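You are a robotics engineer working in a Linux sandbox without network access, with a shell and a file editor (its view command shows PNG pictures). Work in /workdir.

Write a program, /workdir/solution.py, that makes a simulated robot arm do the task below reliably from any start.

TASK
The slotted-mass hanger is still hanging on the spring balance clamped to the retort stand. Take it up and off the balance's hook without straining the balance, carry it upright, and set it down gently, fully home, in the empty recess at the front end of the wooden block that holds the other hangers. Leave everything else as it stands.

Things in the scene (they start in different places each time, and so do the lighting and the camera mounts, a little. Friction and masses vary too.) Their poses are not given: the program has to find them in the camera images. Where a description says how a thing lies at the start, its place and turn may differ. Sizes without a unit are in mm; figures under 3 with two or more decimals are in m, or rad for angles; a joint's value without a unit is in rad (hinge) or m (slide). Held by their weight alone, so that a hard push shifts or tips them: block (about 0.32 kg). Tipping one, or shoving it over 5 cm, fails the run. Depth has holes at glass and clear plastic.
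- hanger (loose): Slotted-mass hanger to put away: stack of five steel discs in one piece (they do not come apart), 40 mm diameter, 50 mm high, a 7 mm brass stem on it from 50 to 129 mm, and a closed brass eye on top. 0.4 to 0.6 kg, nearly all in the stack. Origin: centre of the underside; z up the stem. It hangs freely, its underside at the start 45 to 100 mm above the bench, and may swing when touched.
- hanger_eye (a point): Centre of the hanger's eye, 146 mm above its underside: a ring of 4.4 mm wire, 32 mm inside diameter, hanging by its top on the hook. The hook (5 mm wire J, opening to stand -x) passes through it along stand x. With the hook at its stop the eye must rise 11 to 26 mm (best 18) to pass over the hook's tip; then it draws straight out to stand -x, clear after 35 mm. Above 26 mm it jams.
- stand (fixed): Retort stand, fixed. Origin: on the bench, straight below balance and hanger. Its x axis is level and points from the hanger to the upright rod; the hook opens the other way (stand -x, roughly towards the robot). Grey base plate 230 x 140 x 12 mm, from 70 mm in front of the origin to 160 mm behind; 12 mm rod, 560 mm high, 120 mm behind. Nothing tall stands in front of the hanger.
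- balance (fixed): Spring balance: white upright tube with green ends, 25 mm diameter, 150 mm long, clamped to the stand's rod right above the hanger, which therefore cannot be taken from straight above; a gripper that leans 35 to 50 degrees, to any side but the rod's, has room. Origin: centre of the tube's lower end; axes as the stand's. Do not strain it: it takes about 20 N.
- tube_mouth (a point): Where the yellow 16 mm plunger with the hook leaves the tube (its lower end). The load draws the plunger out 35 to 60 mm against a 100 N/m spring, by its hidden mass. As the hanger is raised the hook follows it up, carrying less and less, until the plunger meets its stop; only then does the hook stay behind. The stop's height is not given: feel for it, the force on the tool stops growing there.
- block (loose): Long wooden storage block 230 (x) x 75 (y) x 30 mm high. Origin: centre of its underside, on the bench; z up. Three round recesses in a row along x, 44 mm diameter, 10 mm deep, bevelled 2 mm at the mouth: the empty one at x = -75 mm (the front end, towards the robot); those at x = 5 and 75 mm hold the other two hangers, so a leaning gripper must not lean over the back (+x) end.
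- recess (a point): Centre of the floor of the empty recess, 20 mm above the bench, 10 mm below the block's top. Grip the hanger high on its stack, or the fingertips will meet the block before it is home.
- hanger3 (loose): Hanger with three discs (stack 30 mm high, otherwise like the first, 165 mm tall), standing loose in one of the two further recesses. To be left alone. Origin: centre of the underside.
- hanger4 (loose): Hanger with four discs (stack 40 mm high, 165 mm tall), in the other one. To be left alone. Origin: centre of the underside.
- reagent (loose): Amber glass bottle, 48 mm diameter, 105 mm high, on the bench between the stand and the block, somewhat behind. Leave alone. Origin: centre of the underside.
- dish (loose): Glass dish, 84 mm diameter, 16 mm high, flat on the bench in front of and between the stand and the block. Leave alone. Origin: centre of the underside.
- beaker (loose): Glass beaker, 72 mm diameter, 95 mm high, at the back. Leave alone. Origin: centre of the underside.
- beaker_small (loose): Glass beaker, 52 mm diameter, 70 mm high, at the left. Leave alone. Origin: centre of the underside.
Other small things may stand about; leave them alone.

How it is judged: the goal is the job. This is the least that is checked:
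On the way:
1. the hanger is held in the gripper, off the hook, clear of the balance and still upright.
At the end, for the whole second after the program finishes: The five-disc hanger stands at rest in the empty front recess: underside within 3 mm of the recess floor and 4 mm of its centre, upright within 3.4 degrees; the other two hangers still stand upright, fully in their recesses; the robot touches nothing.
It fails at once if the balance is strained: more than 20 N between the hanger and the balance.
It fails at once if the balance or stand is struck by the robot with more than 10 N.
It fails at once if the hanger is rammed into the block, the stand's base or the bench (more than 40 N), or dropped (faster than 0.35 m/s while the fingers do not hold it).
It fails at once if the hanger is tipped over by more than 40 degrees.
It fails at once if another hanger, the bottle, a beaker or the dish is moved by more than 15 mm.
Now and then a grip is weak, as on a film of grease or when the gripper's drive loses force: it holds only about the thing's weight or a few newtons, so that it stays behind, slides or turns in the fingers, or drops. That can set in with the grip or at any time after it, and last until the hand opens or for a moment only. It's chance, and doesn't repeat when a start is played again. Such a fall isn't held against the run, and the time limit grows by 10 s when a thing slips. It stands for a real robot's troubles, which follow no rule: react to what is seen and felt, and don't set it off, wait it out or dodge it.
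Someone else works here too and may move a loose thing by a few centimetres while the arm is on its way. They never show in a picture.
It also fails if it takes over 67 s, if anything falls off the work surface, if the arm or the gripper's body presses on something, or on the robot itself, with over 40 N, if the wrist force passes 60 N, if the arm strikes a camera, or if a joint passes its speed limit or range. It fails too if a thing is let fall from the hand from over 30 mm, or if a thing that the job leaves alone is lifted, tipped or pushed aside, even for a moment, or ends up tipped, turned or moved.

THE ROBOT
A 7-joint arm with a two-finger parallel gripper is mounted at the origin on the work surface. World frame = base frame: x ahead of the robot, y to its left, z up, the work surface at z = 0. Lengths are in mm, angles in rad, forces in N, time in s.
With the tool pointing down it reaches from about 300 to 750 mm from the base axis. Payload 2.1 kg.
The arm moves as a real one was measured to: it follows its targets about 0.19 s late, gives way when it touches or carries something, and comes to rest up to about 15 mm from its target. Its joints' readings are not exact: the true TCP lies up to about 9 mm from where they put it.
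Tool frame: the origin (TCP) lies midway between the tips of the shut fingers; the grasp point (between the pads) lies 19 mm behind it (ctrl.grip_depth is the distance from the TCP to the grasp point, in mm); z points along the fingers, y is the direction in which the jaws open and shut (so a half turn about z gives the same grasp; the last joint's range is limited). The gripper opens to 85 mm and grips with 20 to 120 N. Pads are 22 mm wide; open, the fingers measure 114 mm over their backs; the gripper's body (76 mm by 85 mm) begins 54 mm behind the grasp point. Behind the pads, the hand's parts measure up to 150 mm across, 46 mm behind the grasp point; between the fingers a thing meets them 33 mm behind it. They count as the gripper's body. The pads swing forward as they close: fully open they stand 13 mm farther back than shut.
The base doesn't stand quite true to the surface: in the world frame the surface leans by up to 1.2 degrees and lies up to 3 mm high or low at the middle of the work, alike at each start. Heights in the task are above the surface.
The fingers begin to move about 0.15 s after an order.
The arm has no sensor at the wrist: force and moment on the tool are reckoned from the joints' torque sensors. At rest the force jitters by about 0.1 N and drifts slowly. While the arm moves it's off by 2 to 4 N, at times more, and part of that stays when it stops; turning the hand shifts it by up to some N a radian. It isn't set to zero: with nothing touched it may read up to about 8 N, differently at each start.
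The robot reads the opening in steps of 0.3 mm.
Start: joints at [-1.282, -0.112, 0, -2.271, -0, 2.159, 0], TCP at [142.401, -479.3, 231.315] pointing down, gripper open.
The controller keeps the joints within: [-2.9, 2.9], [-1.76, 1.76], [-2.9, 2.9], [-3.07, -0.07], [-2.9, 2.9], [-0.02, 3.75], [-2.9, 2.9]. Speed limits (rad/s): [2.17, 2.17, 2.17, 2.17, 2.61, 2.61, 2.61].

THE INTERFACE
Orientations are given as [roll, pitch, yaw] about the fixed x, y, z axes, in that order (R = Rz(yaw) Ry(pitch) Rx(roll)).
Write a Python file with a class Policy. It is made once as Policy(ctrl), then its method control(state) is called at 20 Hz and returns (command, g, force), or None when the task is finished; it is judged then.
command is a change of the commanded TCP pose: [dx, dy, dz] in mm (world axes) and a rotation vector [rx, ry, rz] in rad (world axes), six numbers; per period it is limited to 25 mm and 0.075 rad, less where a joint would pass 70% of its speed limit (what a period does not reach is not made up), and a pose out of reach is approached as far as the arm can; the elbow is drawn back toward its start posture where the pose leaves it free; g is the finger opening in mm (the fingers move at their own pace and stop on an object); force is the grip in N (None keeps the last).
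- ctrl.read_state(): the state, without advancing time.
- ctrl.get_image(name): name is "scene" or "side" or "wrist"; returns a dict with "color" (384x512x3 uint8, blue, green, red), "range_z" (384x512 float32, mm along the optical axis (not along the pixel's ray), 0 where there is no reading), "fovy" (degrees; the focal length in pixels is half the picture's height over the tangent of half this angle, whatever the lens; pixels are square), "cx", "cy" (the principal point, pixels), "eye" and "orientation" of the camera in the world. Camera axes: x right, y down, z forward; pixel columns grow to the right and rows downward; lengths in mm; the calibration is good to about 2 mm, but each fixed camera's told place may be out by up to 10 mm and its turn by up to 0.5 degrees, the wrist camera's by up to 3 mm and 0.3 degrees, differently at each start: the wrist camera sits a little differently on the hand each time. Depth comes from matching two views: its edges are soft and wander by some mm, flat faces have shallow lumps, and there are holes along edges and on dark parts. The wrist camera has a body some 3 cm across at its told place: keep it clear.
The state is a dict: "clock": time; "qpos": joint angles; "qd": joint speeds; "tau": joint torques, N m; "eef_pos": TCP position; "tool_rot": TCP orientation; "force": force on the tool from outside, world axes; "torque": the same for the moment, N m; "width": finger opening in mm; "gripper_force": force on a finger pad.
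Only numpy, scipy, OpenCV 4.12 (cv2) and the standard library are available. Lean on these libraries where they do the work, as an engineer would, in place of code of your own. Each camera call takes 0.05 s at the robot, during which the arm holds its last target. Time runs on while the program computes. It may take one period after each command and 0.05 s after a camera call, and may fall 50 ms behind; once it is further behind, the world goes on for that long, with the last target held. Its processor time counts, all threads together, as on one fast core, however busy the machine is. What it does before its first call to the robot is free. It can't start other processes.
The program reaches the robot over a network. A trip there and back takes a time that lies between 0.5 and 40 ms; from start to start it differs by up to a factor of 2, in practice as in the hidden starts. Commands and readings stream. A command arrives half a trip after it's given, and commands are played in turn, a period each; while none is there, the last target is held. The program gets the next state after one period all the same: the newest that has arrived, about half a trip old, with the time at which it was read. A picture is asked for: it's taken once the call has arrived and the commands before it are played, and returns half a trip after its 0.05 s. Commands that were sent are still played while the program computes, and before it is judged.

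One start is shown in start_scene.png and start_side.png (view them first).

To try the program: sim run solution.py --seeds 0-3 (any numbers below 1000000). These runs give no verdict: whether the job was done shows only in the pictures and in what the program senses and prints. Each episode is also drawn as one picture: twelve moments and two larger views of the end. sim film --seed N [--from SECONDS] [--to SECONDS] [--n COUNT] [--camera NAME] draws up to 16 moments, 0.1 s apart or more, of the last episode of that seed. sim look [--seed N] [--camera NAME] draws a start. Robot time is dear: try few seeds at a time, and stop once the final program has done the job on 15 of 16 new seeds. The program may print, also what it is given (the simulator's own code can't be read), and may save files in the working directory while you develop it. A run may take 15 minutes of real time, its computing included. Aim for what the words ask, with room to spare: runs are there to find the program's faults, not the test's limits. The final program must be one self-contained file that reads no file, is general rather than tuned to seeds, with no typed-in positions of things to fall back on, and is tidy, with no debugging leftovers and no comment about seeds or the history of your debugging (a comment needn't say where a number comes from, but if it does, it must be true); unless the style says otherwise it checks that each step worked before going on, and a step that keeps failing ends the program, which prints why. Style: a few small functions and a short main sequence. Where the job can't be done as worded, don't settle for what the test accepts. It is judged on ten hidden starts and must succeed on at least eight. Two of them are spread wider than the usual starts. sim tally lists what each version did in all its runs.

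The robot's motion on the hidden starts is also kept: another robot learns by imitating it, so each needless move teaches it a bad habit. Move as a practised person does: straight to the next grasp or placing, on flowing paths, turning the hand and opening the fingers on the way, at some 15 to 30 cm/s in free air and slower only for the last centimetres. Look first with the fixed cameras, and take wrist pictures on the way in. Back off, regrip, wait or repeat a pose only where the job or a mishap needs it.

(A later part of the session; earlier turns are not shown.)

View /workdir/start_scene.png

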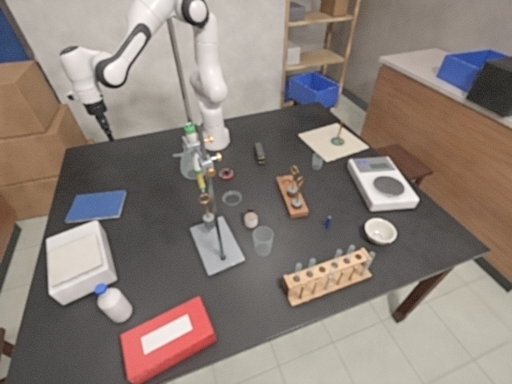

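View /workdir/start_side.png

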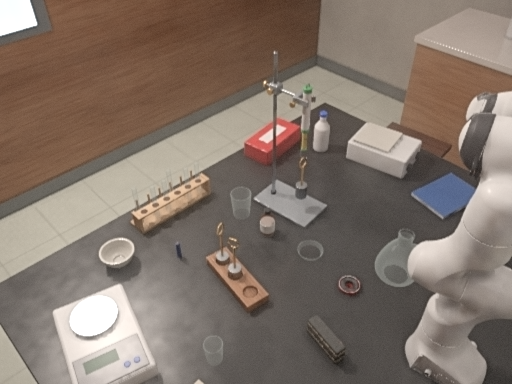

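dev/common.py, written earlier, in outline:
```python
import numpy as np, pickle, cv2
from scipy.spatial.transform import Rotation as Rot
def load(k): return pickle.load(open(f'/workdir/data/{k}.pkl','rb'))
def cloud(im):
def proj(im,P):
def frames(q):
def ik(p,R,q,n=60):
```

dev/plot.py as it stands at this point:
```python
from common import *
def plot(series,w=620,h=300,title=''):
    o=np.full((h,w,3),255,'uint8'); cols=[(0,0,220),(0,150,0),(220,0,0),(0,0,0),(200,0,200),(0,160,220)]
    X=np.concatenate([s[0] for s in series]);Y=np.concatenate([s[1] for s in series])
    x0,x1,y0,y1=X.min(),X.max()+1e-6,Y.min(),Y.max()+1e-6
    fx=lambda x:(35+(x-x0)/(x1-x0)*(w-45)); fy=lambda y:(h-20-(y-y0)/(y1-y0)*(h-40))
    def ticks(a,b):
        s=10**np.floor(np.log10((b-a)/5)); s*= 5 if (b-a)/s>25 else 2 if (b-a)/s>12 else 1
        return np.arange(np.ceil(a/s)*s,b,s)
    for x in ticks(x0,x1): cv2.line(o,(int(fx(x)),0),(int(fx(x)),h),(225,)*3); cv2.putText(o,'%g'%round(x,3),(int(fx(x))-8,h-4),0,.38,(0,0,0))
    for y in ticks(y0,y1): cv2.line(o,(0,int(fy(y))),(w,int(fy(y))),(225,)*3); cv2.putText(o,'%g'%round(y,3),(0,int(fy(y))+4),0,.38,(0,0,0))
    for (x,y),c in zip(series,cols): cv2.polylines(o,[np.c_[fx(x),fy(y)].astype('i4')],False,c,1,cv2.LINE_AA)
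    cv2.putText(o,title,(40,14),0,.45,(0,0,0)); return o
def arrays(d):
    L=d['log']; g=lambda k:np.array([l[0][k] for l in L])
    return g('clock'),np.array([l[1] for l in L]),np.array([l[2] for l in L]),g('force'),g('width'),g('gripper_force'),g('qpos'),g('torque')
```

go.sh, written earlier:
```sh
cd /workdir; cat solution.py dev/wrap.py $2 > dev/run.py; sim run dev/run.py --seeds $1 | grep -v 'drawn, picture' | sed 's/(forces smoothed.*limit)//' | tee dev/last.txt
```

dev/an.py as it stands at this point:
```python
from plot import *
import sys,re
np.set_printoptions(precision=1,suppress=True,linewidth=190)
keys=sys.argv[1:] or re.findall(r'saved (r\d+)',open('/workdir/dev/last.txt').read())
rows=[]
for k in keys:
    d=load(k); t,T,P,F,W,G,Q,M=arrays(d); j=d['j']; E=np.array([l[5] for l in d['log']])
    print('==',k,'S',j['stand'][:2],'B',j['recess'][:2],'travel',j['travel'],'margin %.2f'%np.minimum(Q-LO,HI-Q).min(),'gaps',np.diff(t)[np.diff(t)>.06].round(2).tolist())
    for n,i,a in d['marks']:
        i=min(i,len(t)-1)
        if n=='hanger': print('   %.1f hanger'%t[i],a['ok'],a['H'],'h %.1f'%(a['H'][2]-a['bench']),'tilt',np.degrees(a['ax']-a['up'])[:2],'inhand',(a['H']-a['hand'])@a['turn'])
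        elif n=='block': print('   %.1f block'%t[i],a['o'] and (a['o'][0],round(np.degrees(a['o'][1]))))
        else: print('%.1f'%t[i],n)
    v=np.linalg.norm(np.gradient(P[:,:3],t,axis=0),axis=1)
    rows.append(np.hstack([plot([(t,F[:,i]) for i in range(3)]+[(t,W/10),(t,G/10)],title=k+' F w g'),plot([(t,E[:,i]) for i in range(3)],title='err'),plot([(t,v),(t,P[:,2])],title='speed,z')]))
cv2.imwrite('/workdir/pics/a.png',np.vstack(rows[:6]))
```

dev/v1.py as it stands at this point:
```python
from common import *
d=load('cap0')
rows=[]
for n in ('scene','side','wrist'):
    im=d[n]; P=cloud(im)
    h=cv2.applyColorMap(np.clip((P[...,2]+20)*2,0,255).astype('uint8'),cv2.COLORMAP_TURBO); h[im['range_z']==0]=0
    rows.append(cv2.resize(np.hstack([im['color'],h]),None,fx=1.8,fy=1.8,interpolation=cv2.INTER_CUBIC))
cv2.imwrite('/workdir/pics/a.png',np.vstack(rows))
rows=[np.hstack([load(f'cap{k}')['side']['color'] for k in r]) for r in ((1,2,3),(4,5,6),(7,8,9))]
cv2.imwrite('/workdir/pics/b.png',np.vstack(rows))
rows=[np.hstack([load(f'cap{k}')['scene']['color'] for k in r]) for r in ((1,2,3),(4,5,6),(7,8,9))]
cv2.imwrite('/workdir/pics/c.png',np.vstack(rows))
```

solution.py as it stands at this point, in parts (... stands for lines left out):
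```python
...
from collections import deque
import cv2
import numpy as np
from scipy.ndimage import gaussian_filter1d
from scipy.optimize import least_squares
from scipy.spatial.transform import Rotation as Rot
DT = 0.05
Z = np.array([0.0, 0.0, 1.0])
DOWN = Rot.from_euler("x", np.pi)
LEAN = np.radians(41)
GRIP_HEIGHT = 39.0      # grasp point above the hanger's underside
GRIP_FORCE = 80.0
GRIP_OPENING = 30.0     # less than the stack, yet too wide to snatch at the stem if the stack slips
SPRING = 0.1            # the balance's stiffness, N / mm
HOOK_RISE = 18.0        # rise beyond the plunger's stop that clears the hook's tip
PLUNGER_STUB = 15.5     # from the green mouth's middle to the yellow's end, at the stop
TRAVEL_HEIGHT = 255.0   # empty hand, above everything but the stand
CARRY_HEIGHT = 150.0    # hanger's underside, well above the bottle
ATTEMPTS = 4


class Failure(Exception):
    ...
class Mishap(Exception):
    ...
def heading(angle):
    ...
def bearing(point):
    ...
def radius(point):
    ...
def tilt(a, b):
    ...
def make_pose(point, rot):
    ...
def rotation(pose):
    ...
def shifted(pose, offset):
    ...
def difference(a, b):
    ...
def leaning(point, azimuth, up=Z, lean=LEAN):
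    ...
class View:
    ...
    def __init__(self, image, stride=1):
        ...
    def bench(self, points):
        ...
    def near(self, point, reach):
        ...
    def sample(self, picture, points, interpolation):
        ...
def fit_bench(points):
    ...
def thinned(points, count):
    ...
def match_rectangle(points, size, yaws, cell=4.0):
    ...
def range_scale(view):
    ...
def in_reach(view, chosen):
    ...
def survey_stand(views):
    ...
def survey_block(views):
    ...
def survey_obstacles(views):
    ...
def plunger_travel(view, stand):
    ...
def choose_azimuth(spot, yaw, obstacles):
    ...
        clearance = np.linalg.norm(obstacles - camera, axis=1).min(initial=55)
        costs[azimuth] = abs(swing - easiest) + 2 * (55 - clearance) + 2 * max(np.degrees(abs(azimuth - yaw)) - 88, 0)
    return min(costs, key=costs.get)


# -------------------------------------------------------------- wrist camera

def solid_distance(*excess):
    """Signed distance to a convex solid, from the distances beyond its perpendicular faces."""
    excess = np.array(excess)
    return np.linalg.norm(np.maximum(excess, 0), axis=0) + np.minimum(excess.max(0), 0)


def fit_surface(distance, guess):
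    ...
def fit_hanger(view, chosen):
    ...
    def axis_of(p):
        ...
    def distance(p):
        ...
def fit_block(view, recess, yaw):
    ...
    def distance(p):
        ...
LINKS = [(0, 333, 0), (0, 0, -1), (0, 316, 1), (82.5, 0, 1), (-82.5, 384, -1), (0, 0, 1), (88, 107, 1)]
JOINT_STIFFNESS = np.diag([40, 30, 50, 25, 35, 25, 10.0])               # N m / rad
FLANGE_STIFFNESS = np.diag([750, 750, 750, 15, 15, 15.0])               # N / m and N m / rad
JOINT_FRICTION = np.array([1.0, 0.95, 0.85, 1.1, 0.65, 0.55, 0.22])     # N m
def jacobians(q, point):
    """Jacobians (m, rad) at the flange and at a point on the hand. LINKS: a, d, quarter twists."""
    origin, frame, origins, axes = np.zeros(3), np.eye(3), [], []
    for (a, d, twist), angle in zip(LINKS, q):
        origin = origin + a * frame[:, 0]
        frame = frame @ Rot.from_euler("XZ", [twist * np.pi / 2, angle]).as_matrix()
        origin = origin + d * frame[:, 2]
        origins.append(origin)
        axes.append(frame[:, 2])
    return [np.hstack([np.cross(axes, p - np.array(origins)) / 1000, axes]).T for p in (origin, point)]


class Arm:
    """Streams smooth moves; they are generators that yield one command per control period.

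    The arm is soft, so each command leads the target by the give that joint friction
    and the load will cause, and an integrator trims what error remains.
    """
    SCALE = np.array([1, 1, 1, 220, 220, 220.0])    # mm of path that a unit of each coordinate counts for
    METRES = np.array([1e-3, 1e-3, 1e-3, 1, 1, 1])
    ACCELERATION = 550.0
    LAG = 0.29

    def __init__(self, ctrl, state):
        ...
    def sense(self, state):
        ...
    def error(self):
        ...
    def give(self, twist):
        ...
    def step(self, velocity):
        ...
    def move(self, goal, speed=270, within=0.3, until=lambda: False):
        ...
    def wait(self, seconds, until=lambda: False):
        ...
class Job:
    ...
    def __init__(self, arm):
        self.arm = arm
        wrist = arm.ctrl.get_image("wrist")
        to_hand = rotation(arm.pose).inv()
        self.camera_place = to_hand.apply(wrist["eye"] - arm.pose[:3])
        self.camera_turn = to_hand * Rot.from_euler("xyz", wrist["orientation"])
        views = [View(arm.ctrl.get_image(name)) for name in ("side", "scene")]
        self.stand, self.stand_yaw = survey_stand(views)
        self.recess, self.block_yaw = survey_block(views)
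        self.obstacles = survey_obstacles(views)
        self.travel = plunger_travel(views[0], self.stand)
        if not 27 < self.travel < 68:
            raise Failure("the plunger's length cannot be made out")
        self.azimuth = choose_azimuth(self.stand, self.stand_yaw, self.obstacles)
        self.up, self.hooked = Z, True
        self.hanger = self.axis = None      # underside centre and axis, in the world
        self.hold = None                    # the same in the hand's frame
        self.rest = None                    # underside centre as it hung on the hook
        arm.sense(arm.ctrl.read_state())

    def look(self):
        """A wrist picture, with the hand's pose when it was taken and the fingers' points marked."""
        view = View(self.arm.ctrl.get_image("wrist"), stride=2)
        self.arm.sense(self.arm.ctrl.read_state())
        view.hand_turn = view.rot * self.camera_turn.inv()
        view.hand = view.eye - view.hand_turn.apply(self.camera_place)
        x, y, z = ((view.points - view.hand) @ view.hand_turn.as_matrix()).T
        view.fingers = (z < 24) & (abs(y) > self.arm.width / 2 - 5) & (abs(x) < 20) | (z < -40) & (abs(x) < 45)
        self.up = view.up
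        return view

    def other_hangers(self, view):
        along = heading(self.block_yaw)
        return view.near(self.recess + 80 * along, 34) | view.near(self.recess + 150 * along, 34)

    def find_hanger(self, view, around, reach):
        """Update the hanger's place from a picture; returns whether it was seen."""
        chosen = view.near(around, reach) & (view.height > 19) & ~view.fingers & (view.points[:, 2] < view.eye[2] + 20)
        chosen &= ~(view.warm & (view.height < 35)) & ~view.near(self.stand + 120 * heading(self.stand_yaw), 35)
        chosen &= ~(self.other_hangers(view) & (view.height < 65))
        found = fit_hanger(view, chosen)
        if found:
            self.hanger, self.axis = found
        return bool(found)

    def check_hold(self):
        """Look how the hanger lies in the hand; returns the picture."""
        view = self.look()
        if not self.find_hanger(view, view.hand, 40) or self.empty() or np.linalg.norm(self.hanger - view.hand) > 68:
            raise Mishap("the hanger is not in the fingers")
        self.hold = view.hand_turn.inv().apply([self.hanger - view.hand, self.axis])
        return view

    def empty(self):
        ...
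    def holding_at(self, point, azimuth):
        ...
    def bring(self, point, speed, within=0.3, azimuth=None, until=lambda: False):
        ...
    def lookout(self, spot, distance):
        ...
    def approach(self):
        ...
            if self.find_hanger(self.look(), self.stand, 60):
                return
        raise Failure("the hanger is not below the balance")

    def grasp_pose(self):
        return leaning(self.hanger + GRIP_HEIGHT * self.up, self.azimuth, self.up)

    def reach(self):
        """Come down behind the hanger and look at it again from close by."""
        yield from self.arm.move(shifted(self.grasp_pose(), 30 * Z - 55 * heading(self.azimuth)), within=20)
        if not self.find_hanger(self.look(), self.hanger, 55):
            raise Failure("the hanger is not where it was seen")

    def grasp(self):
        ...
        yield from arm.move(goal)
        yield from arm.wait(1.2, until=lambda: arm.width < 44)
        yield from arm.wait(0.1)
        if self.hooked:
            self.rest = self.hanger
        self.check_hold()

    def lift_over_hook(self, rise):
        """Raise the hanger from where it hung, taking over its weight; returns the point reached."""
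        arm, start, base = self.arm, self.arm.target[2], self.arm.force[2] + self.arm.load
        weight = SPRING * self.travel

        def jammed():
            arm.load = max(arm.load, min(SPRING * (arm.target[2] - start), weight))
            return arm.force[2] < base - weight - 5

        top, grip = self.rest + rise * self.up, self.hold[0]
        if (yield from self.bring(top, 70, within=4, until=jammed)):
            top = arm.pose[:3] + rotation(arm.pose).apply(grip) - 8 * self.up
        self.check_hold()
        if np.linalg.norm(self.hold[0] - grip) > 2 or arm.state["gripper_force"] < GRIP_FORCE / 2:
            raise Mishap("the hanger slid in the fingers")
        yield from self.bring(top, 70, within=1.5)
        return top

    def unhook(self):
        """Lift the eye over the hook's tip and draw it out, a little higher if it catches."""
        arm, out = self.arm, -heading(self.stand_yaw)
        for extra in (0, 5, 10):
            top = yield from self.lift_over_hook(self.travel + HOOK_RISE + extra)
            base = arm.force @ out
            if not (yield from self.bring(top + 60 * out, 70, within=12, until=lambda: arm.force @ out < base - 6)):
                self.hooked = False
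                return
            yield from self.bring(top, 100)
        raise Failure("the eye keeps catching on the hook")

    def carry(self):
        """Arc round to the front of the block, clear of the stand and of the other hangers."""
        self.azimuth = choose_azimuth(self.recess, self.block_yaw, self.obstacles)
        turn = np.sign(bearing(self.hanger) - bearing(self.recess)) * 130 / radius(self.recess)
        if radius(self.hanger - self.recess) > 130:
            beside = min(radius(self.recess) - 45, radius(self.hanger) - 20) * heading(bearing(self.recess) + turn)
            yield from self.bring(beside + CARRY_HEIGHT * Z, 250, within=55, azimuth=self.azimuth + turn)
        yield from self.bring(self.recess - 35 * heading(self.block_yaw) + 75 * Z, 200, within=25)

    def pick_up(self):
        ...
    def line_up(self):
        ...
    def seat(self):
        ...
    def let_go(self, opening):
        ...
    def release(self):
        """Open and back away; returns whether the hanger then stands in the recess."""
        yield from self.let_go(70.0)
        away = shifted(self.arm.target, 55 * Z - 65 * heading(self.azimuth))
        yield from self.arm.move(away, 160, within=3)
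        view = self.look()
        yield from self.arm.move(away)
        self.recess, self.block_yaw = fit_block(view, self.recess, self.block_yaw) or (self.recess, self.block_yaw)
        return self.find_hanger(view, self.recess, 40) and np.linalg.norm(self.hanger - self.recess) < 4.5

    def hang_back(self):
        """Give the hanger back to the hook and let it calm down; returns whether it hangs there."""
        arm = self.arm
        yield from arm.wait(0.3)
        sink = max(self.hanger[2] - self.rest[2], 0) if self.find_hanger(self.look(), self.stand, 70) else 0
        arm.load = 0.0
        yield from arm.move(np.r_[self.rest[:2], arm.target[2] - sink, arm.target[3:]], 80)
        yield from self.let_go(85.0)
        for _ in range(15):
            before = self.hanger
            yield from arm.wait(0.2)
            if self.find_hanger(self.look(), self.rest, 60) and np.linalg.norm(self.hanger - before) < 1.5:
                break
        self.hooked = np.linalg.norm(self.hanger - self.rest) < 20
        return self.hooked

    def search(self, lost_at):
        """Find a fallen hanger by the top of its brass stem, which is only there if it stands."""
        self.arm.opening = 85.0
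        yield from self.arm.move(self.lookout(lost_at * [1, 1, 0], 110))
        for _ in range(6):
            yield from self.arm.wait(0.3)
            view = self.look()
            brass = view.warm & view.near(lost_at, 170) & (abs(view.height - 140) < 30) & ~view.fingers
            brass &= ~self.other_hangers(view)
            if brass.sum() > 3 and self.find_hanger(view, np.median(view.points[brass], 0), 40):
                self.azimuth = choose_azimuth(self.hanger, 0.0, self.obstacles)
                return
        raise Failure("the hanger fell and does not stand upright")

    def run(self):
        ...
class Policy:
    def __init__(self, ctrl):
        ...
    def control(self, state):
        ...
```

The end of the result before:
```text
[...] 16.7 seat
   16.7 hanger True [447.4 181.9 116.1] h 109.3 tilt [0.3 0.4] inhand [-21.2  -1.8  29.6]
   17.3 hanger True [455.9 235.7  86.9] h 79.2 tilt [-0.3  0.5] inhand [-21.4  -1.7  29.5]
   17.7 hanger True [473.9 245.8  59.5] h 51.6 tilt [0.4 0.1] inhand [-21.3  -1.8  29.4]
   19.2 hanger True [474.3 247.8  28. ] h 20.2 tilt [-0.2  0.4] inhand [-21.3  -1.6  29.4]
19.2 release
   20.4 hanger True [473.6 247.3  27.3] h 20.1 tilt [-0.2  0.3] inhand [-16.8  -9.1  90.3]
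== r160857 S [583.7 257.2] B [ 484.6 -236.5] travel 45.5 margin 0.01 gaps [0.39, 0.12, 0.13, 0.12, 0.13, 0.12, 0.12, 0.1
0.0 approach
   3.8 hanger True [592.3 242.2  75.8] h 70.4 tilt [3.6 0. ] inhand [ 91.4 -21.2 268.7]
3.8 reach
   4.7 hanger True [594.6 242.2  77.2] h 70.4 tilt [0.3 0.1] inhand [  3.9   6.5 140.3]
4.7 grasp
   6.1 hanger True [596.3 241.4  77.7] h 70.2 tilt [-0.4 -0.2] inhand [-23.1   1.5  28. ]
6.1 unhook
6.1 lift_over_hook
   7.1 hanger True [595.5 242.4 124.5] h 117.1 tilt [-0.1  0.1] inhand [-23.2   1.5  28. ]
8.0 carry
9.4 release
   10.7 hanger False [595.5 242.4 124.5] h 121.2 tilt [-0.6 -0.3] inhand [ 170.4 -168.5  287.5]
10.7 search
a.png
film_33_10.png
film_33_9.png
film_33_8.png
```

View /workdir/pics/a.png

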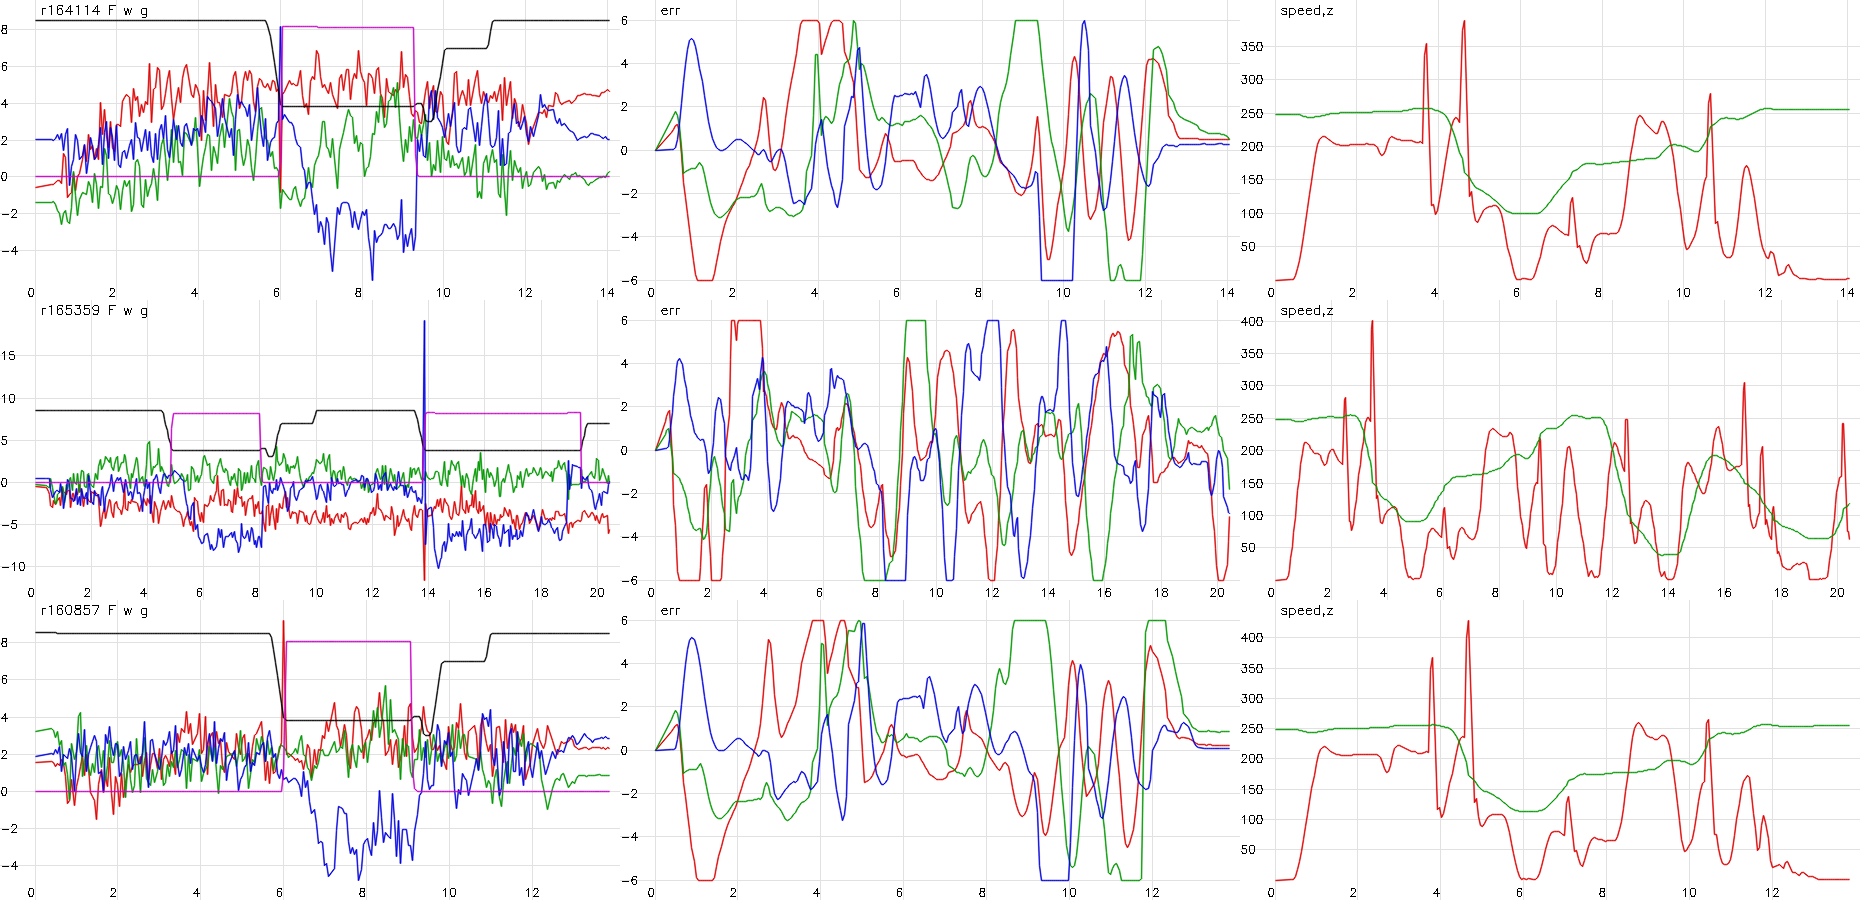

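```bash
cd /workdir; python3 - <<'E'
import sys; sys.path.insert(0,'dev')
from common import *
o=[]
for k in('r164114','r160857'):
    d=load(k); o.append(np.hstack([i[1]['color'] for i in d['im'][-3:]]))
cv2.imwrite('pics/b.png',np.vstack(o))
E
sim film --seed 10 --from 9.0 --to 9.7 --n 8 --camera wrist
```

View /workdir/pics/b.png

View /workdir/pics/part_2_10.png

```text
picture: /workdir/pics/part_2_10.png
```

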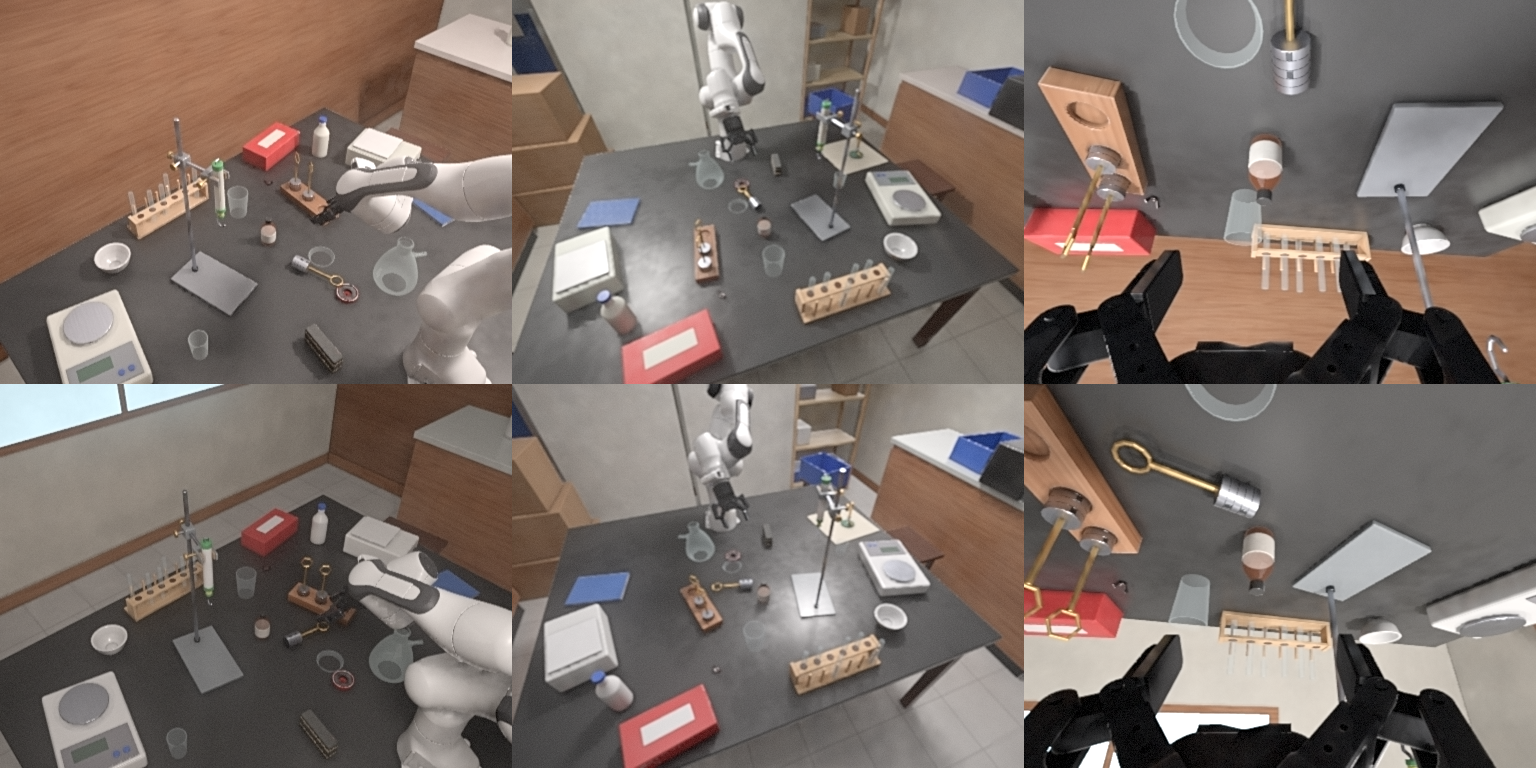

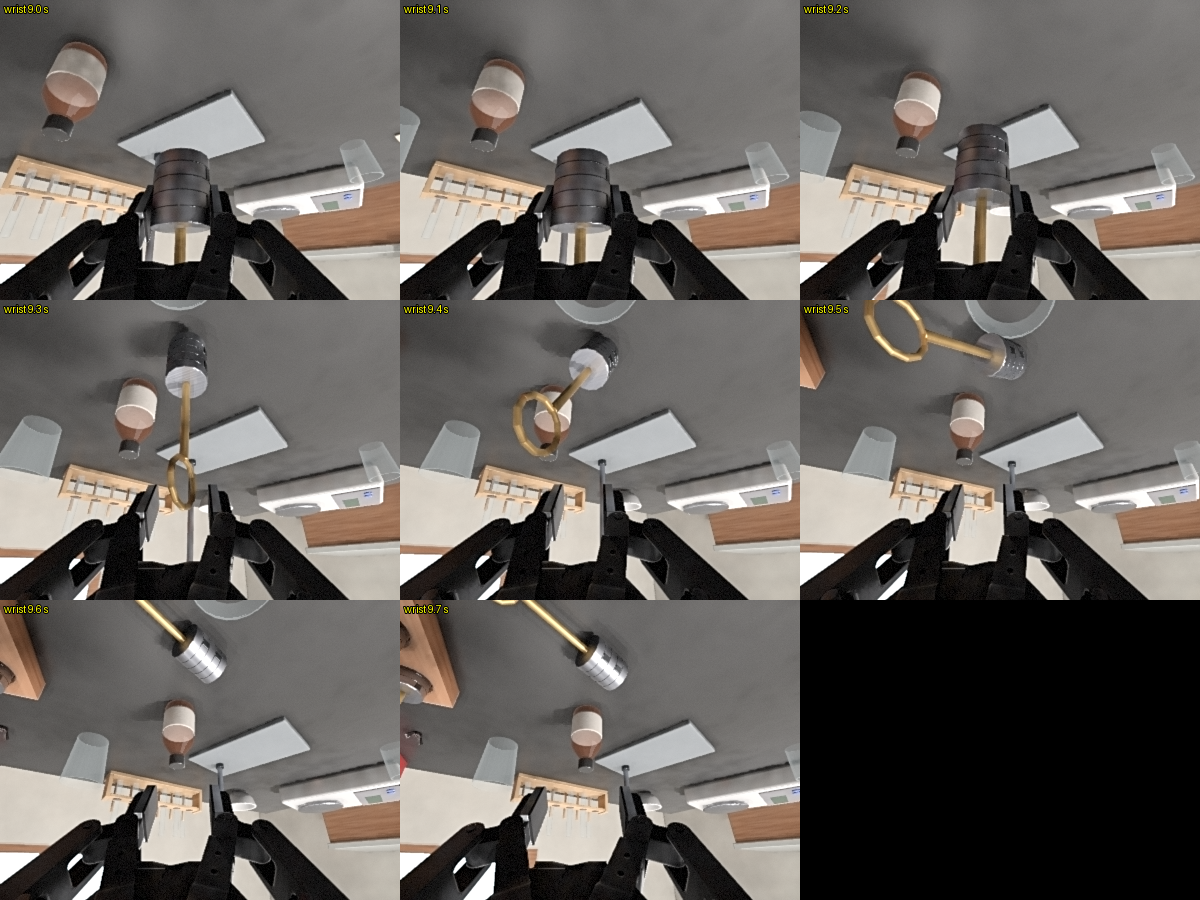

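```bash
cd /workdir; export OMP_NUM_THREADS=1 OPENBLAS_NUM_THREADS=1; python3 - <<'E'
s=open('solution.py').read()
a=s.index("    def reach(self):"); b=s.index("    def carry(self):")
s=s[:a]+'''    def see_still(self, tolerance):
        """Look at the hanger, again and again if it has moved; returns whether it was seen."""
        seen = False
        for _ in range(15):
            before = self.hanger
            seen = self.find_hanger(self.look(), before, 60)
            if seen and np.linalg.norm(self.hanger - before) < tolerance:
                break
            tolerance = 1.5
            yield from self.arm.wait(0.2)
        return seen

    def reach(self):
        """Come down behind the hanger and look at it again from close by."""
        yield from self.arm.move(shifted(self.grasp_pose(), 30 * Z - 55 * heading(self.azimuth)), within=20)
        if not (yield from self.see_still(10)):
            raise Failure("the hanger is not where it was seen")

    def grasp(self):
        """Close the fingers high on the stack."""
        arm, goal, self.rest = self.arm, self.grasp_pose(), self.hanger
        yield from arm.move(goal, 110, within=2)
        arm.opening = GRIP_OPENING
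        yield from arm.move(goal)
        yield from arm.wait(1.2, until=lambda: arm.width < 44)
        yield from arm.wait(0.1)
        if np.linalg.norm(self.check_hold().hand - self.hanger - GRIP_HEIGHT * self.up) > 10:
            raise Mishap("the grasp is off its mark")

    def lift(self, top, jammed):
        """Raise the hanger to top, taking over its weight from the spring; returns whether it jammed."""
        arm, grip = self.arm, self.hold[0]

        def take_weight():
            arm.load = SPRING * np.clip(arm.target[2] - GRIP_HEIGHT - self.rest[2], 0, self.travel)
            return jammed()

        if (yield from self.bring(top, 70, within=4, until=take_weight)):
            return True
        self.check_hold()
        if np.linalg.norm(self.hold[0] - grip) > 2 or arm.state["gripper_force"] < GRIP_FORCE / 2:
            raise Mishap("the grip is weak")
        return (yield from self.bring(top, 70, within=1.5, until=jammed))

    def unhook(self):
        """Lift the eye over the hook's tip and draw it out; the force tells if it is too high or low."""
        arm, out, unloaded = self.arm, -heading(self.stand_yaw), self.arm.force
        rise = self.travel + HOOK_RISE

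        def moved():
            return arm.pose[:3] + rotation(arm.pose).apply(self.hold[0]) - self.rest

        def jammed():
            return (unloaded - arm.force)[2] > SPRING * self.travel + 5.5

        def caught():
            return (unloaded - arm.force) @ out > 6.5

        for _ in range(4):
            top = self.rest + rise * self.up
            if not (yield from self.lift(top, jammed)):
                yield from self.bring(top + 70 * out, 60, until=lambda: jammed() or caught() or moved() @ out > 38)
            if moved() @ out > 38:
                self.hooked = False
                return
            rise = moved() @ self.up - 8 if jammed() and not caught() else rise + 7
            print(f"{arm.state['clock']:.1f} s: the eye met the hook; trying a rise of {rise:.0f} mm")
            yield from self.bring(self.rest + rise * self.up, 100)
            yield from arm.wait(0.4)
        raise Failure("the eye keeps catching on the hook")

'''+s[b:]
a=s.index("        for _ in range(15):\n            before = self.hanger\n            yield"); b=s.index("        self.hooked = np.linalg")
s=s[:a]+"        yield from self.see_still(0)\n"+s[b:]
s=s.replace("self.hooked = np.linalg.norm(self.hanger - self.rest) < 20","self.hooked = seen and np.linalg.norm(self.hanger - self.rest) < 20").replace("        yield from self.see_still(0)\n","        seen = yield from self.see_still(0)\n")
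s=s.replace('''        self.arm.opening = 85.0
        yield from self.arm.move(self.lookout(lost_at * [1, 1, 0], 110))''','''        self.arm.opening, self.azimuth = 85.0, choose_azimuth(lost_at, 0.0, self.obstacles)
        yield from self.arm.move(self.lookout(lost_at * [1, 1, 0], 90))''')
s=s.replace("# underside centre as it hung on the hook","# underside centre before the grasp")
open('solution.py','w').write(s)
E
sed -i 's/lift_over_hook/lift/' dev/wrap.py
mk(){ cat > $1 <<E
_pt=plunger_travel; _sb=survey_block
def plunger_travel(*a): return _pt(*a)+$2
def survey_block(v):
    b,y=_sb(v); return b+$3,y+$4
E
}
mk dev/s3.py -14 '[45,-25,0]' .15; mk dev/s4.py 20 '[-30,40,0]' -.15
sh dev/go.sh 4 dev/s3.py; python3 dev/an.py | cut -c1-130; cp pics/a.png pics/c.png; sh dev/go.sh 5 dev/s4.py; python3 dev/an.py | cut -c1-130; python3 -c "
import cv2,numpy as np
cv2.imwrite('pics/a.png',np.vstack([cv2.imread('pics/c.png'),cv2.imread('pics/a.png')]))"
```

View /workdir/pics/a.png

```text
seed 4: ran (14.69 s, 0.12 s of it while the program computed)
  peaks : {'wrist_N': 4.99, 'joint_speed': 0.38}
  printed:
    saved r162550
1 run
== r162550 S [661.8 133.7] B [ 558.  -162.2] travel 28.5 margin 0.41 gaps [0.38, 0.13, 0.13, 0.13, 0.12, 0.12, 0.12, 0.13, 0.13, 0
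0.0 approach
   3.5 hanger True [675.6 127.6  81.1] h 76.5 tilt [2.3 0.2] inhand [113.2 -39.  268.1]
3.5 reach
   4.4 hanger True [678.3 128.7  81.8] h 76.6 tilt [-0.1  0.3] inhand [ 11.5   3.8 145.7]
4.4 grasp
   5.8 hanger True [679.  128.9  81.7] h 76.6 tilt [-0.3 -0.4] inhand [-23.3  -0.9  28.6]
5.8 unhook
5.8 lift
   6.6 hanger True [679.7 128.1 110.1] h 104.8 tilt [-0.2  0.3] inhand [-23.5  -0.7  28.7]
7.6 carry
9.4 seat
9.4 line_up
   9.4 hanger True [ 560.6 -122.3  113.1] h 111.6 tilt [-0.1 -0.7] inhand [-23.5  -0.9  28.6]
   9.4 block (array([ 560.2, -163.2,   21.6]), -12)
   9.9 hanger True [ 559.4 -164.5   85.4] h 84.6 tilt [-0.7 -0.2] inhand [-23.5  -0.8  28.5]
   9.9 block (array([ 558.9, -163.4,   20.7]), -12)
   10.4 hanger True [ 559.7 -162.4   53.6] h 52.9 tilt [-0.1  0.2] inhand [-23.5  -0.9  28.6]
   10.4 block (array([ 558.8, -162.7,   20.6]), -12)
   11.8 hanger True [ 558.  -162.6   20.3] h 19.8 tilt [ 0.2 -0.2] inhand [-23.5  -1.   28.6]
11.8 release
   13.2 block (array([ 558. , -162.2,   20.3]), -12)
   13.2 hanger True [ 557.1 -163.1   20.1] h 19.8 tilt [-0.3  0.2] inhand [-19.   -8.4  89.4]
seed 5: ran (16.75 s, 0.21 s of it while the program computed)
  peaks : {'wrist_N': 10.32, 'joint_speed': 0.44}
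  printed:
    6.3 s: the eye met the hook; trying a rise of 62 mm
    saved r197218
1 run
== r197218 S [ 458.5 -146.8] B [475.1 351.1] travel 65.5 margin 0.14 gaps [0.36, 0.12, 0.12, 0.12, 0.12, 0.12, 0.17, 0.17, 0.12, 0
0.0 approach
   2.6 hanger True [ 454.1 -153.    67.4] h 68.6 tilt [ 0.9 -0.9] inhand [ 78.6 -48.7 251. ]
2.6 reach
   3.5 hanger True [ 456.8 -152.9   67.8] h 68.6 tilt [ 0.3 -0.3] inhand [ -3.8   4.1 135.2]
3.5 grasp
   4.9 hanger True [ 457.7 -149.7   67.5] h 67.6 tilt [ 0.3 -0.8] inhand [-21.6  -2.1  32.1]
4.9 unhook
4.9 lift
   6.2 hanger True [ 458.8 -152.   135.6] h 135.5 tilt [ 0.4 -0.5] inhand [-21.8  -2.3  31.9]
7.2 lift
   7.2 hanger True [ 458.  -152.9  136. ] h 135.9 tilt [-0.5  0.2] inhand [-21.8  -2.1  32. ]
8.3 carry
10.9 seat
10.9 line_up
   10.9 hanger True [403.5 351.1 109.2] h 100.9 tilt [0.5 0.4] inhand [-21.7  -2.3  32. ]
   10.9 block (array([475.9, 352.6,  29.1]), -17)
   12.0 hanger True [461.9 363.   74.3] h 66.1 tilt [0.1 0. ] inhand [-21.7  -2.1  32. ]
   12.0 block (array([475.9, 351.5,  28.2]), -17)
   12.5 hanger True [473.1 353.6  64.1] h 56.1 tilt [-0.1  0.4] inhand [-21.8  -2.   31.9]
   12.5 block (array([475.1, 351.3,  27.9]), -17)
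   13.9 hanger True [474.5 350.4  27.4] h 19.8 tilt [ 0.4 -0.1] inhand [-21.7  -2.4  31.9]
13.9 release
   15.2 block (array([475.1, 351.1,  27.5]), -17)
   15.2 hanger True [474.4 349.5  27.2] h 19.5 tilt [-0.3  0.1] inhand [-16.6  -7.2  90.1]
```

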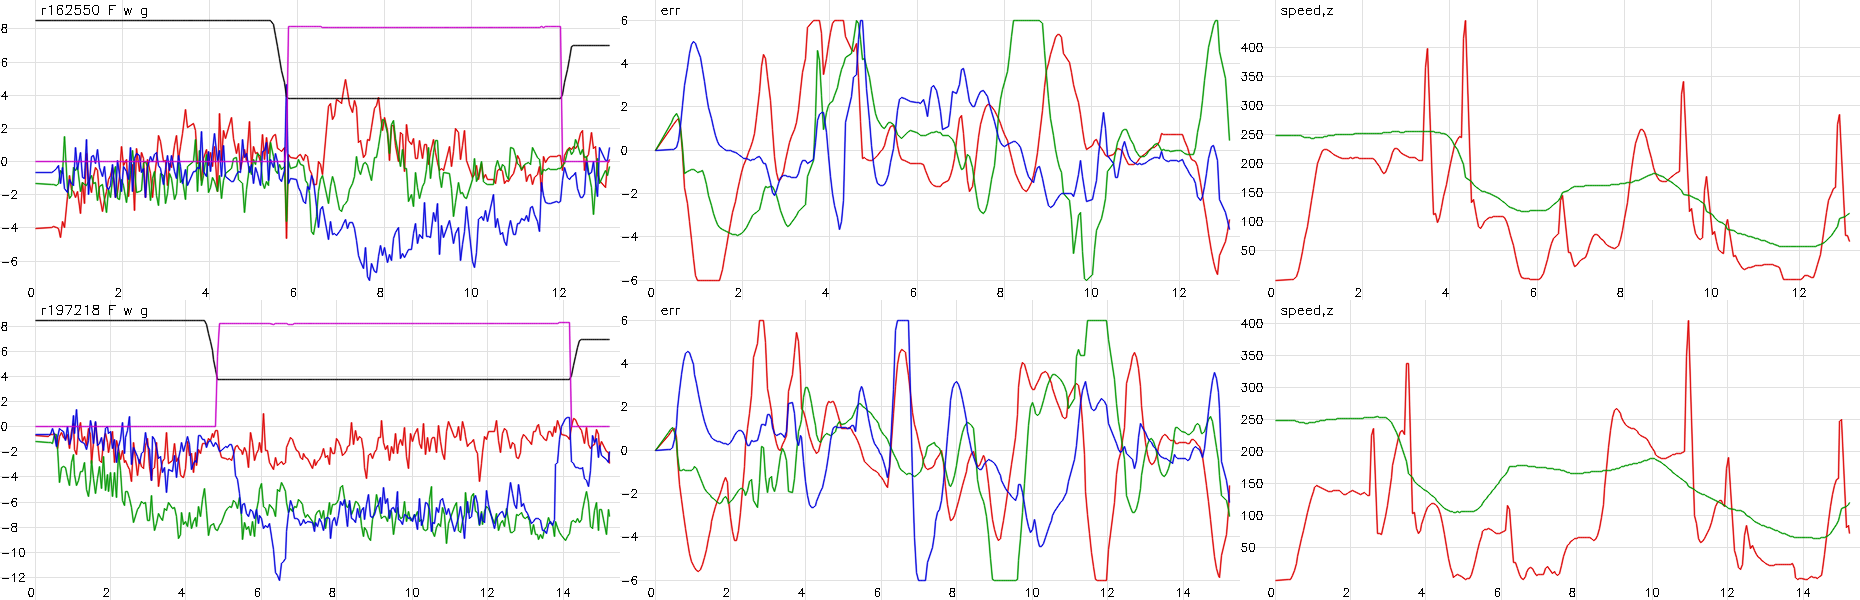

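```bash
cd /workdir; export OMP_NUM_THREADS=1 OPENBLAS_NUM_THREADS=1; python3 - <<'E'
s=open('solution.py').read()
s=s.replace('''        if not 27 < self.travel < 68:
            raise Failure("the plunger's length cannot be made out")
''','''        if not 28 < self.travel < 67:
            print("the plunger's length cannot be made out; the hook will be felt for")
            self.travel = np.mean(PLUNGER_RANGE)
''').replace("if not 28 < self.travel < 67:","if not PLUNGER_RANGE[0] - 7 < self.travel < PLUNGER_RANGE[1] + 7:")
s=s.replace("PLUNGER_STUB =","PLUNGER_RANGE = (35.0, 60.0)\nPLUNGER_STUB =")
s=s.replace("return leaning(self.hanger + GRIP_HEIGHT * self.up, self.azimuth, self.up)",'''"""High on the stack, and 3 mm short of its axis to keep the palm off the stem."""
        return leaning(self.hanger + GRIP_HEIGHT * self.up - 3 * heading(self.azimuth), self.azimuth, self.up)''')
s=s.replace("np.linalg.norm(self.check_hold().hand - self.hanger - GRIP_HEIGHT * self.up) > 10","np.linalg.norm(self.check_hold().hand - self.grasp_pose()[:3]) > 10")
s=s.replace('''        return self.find_hanger(view, self.recess, 40) and np.linalg.norm(self.hanger - self.recess) < 4.5''','''        seen, offset = self.find_hanger(view, self.recess, 40), self.hanger - self.recess
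        return seen and radius(offset) < 7 and abs(offset @ self.up) < 3''')
s=s.replace('''def solid_distance(''','''class WristView(View):
    """A wrist picture, with the hand's pose when it was taken and the gripper's own points marked."""

    def __init__(self, image, camera_place, camera_turn, width):
        super().__init__(image, stride=2)
        self.hand_turn = self.rot * camera_turn.inv()
        self.hand = self.eye - self.hand_turn.apply(camera_place)
        x, y, z = ((self.points - self.hand) @ self.hand_turn.as_matrix()).T
        fingers = (z < 24) & (abs(y) > width / 2 - 5) & (abs(x) < 20)
        self.gripper = fingers | ((z < -40) & (abs(x) < 45))


def solid_distance(''')
a=s.index("    def look(self):"); b=s.index("    def other_hangers")
s=s[:a]+'''    def look(self):
        view = WristView(self.arm.ctrl.get_image("wrist"), self.camera_place, self.camera_turn, self.arm.width)
        self.arm.sense(self.arm.ctrl.read_state())
        self.up = view.up
        return view

'''+s[b:]
s=s.replace("view.fingers","view.gripper")
s=s.replace('''        chosen = view.near(around, reach) & (view.height > 19) & ~view.gripper & (view.points[:, 2] < view.eye[2] + 20)
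        chosen &= ~(view.warm & (view.height < 35)) & ~view.near(self.stand + 120 * heading(self.stand_yaw), 35)
        chosen &= ~(self.other_hangers(view) & (view.height < 65))
        found = fit_hanger(view, chosen)
''','''        between = (view.height > 19) & (view.points[:, 2] < view.eye[2] + 20)
        block = (view.warm & (view.height < 35)) | (self.other_hangers(view) & (view.height < 65))
        rod = view.near(self.stand + 120 * heading(self.stand_yaw), 35)
        found = fit_hanger(view, view.near(around, reach) & between & ~(block | rod | view.gripper))
''')
s=s.replace('''        if not self.find_hanger(view, view.hand, 40) or self.empty() or np.linalg.norm(self.hanger - view.hand) > 68:''','''        seen = self.find_hanger(view, view.hand, 40)
        if not seen or self.empty() or np.linalg.norm(self.hanger - view.hand) > 68:''')
s=s.replace("LINKS = [","# The arm's links (a, d, twist in quarter turns) and a model of its give.\nLINKS = [").replace(" LINKS: a, d, quarter twists.","")
s=s.replace("    ACCELERATION = 550.0\n    LAG = 0.29\n","    ACCELERATION = 550.0\n    LAG = 0.29                                      # from giving a target to sensing the hand there\n")
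open('solution.py','w').write(s)
E
cat > dev/v18.py <<'E'
import sys,glob; sys.path.insert(0,'/workdir')
from plot import *
import solution as so; from solution import *
np.set_printoptions(precision=2,suppress=True,linewidth=190)
SC=[];SH=[]; _m=so.match_rectangle; _f=so.fit_surface
def m(*a): r=_m(*a); SC.append(r[2]); return r
def f(*a): r=_f(*a); SH.append(r[1]); return r
so.match_rectangle=m; so.fit_surface=f
rng=np.random.default_rng(0)
for p in sorted(glob.glob('/workdir/data/r*.pkl')):
    d=pickle.load(open(p,'rb'))
    if 'j' not in d: continue
    V=[View(i[1]) for i in d['im'][1:3]]; SC.clear(); S,sy=survey_stand(V); B,by=survey_block(V); j=d['j']
    g=[len(in_reach(v,v.green&(v.height>250))) for v in V]; sc=np.array(SC)
    ups=np.degrees([a['up'][:2] for n,i,a in d['marks'] if n=='hanger']); 
    J=Job.__new__(Job); J.__dict__.update(j); SH.clear(); SC.clear(); e=[]
    hs=[]
    for n,i,a in d['marks']:
        if n=='block' and a['o']:
            v=View(d['im'][a['im']][1],2)
            for t in range(3):
                r=fit_block(v,a['o'][0]+np.r_[rng.uniform(-45,45,2),0],a['o'][1]+rng.uniform(-.25,.25)); e.append(np.linalg.norm(r[0]-a['o'][0]) if r else 99)
            top=v.near(a['o'][0],34)&(abs(v.height-30)<2); hs.append(v.warm[top].mean())
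    b=(min(SH),min(SC),max(e),min(hs)) if e else 0; SH.clear()
    for n,i,a in d['marks']:
        if n=='hanger' and a['ok']:
            R=Rot.from_matrix(a['turn']); im=d['im'][a['im']][1]
            v=WristView(im,R.inv().apply(im['eye']-a['hand']),R.inv()*Rot.from_euler('xyz',im['orientation']),d['log'][min(i,len(d['log'])-1)][0]['width']); J.find_hanger(v,a['H']+np.r_[rng.uniform(-12,12,2),0],50)
    print(p[-11:-4],g,sc,'up',np.ptp(ups,axis=0),'block share,score,err,warm',np.array(b),'hanger',np.array(SH[:2]),round(min(SH[2:]),2))
E
python3 dev/v18.py; python3 dev/t3.py | grep -E '^(stand|margin|flask|others|q3)'
```

```text
r160857 [41, 8] [0.86 0.6 ] up [0.5  0.44] block share,score,err,warm [0.91 0.47 0.02 1.  ] hanger [0.67 0.88] 0.95
r162550 [21, 45] [0.93 0.71] up [0.6  0.29] block share,score,err,warm [0.94 0.38 0.02 1.  ] hanger [0.78 0.85] 0.93
r164114 [17, 17] [0.89 0.64] up [0.34 0.4 ] block share,score,err,warm [0.92 0.6  0.03 1.  ] hanger [0.66 0.84] 0.96
r165359 [6, 38] [0.83 0.59] up [0.93 0.75] block share,score,err,warm [0.87 0.5  0.03 0.99] hanger [0.72 0.84] 0.74
r169396 [67, 15] [0.82 0.73] up [0.78 3.91] block share,score,err,warm [0.93 0.38 0.06 0.99] hanger [0.69 0.85] 0.93
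r179251 [75, 12] [0.92 0.75] up [0.71 0.66] block share,score,err,warm [0.94 0.38 0.1  1.  ] hanger [0.71 0.87] 0.95
r187065 [19, 51] [0.85 0.7 ] up [0.74 0.64] block share,score,err,warm [0.95 0.48 0.05 0.94] hanger [0.65 0.8 ] 0.89
r191126 [2, 37] [0.93 0.67] up [0.85 0.7 ] block share,score,err,warm [0.94 0.52 0.19 0.72] hanger [0.72 0.83] 0.74
r196031 [4, 55] [0.88 0.6 ] up [0.91 1.92] block share,score,err,warm [0.94 0.53 0.27 0.93] hanger [0.79 0.83] 0.93
r197139 [8, 38] [0.87 0.8 ] up [0.87 1.04] block share,score,err,warm [0.95 0.45 0.05 0.88] hanger [0.69 0.8 ] 0.85
r197218 [52, 27] [0.91 0.65] up [0.97 0.79] block share,score,err,warm [0.95 0.56 0.11 0.99] hanger [0.68 0.84] 0.92
r198394 [20, 42] [0.92 0.76] up [0.52 0.87] block share,score,err,warm [0.93 0.29 0.03 0.93] hanger [0.83 0.84] 0.91
multiprocessing.pool.RemoteTraceback: 
"""
Traceback (most recent call last):
  File "/workdir/dev/t3.py", line 36, in trial
    for c in seq():
             ~~~^^
  File "/workdir/dev/t3.py", line 33, in seq
    ph[0]=n; yield from getattr(j,n)()
             ^^^^^^^^^^^^^^^^^^^^^^^^^
  File "/workdir/solution.py", line 514, in grasp
    if np.linalg.norm(self.check_hold().hand - self.grasp_pose()[:3]) > 10:
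                      ^^^^^^^^^^^^^^^^^^^^^^
AttributeError: 'NoneType' object has no attribute 'hand'
"""

The above exception was the direct cause of the following exception:

Traceback (most recent call last):
  File "/workdir/dev/t3.py", line 48, in <module>
    with Pool(4) as P: R=np.array(P.map(trial,range(120)))
                                  ~~~~~^^^^^^^^^^^^^^^^^^
AttributeError: 'NoneType' object has no attribute 'hand'
```

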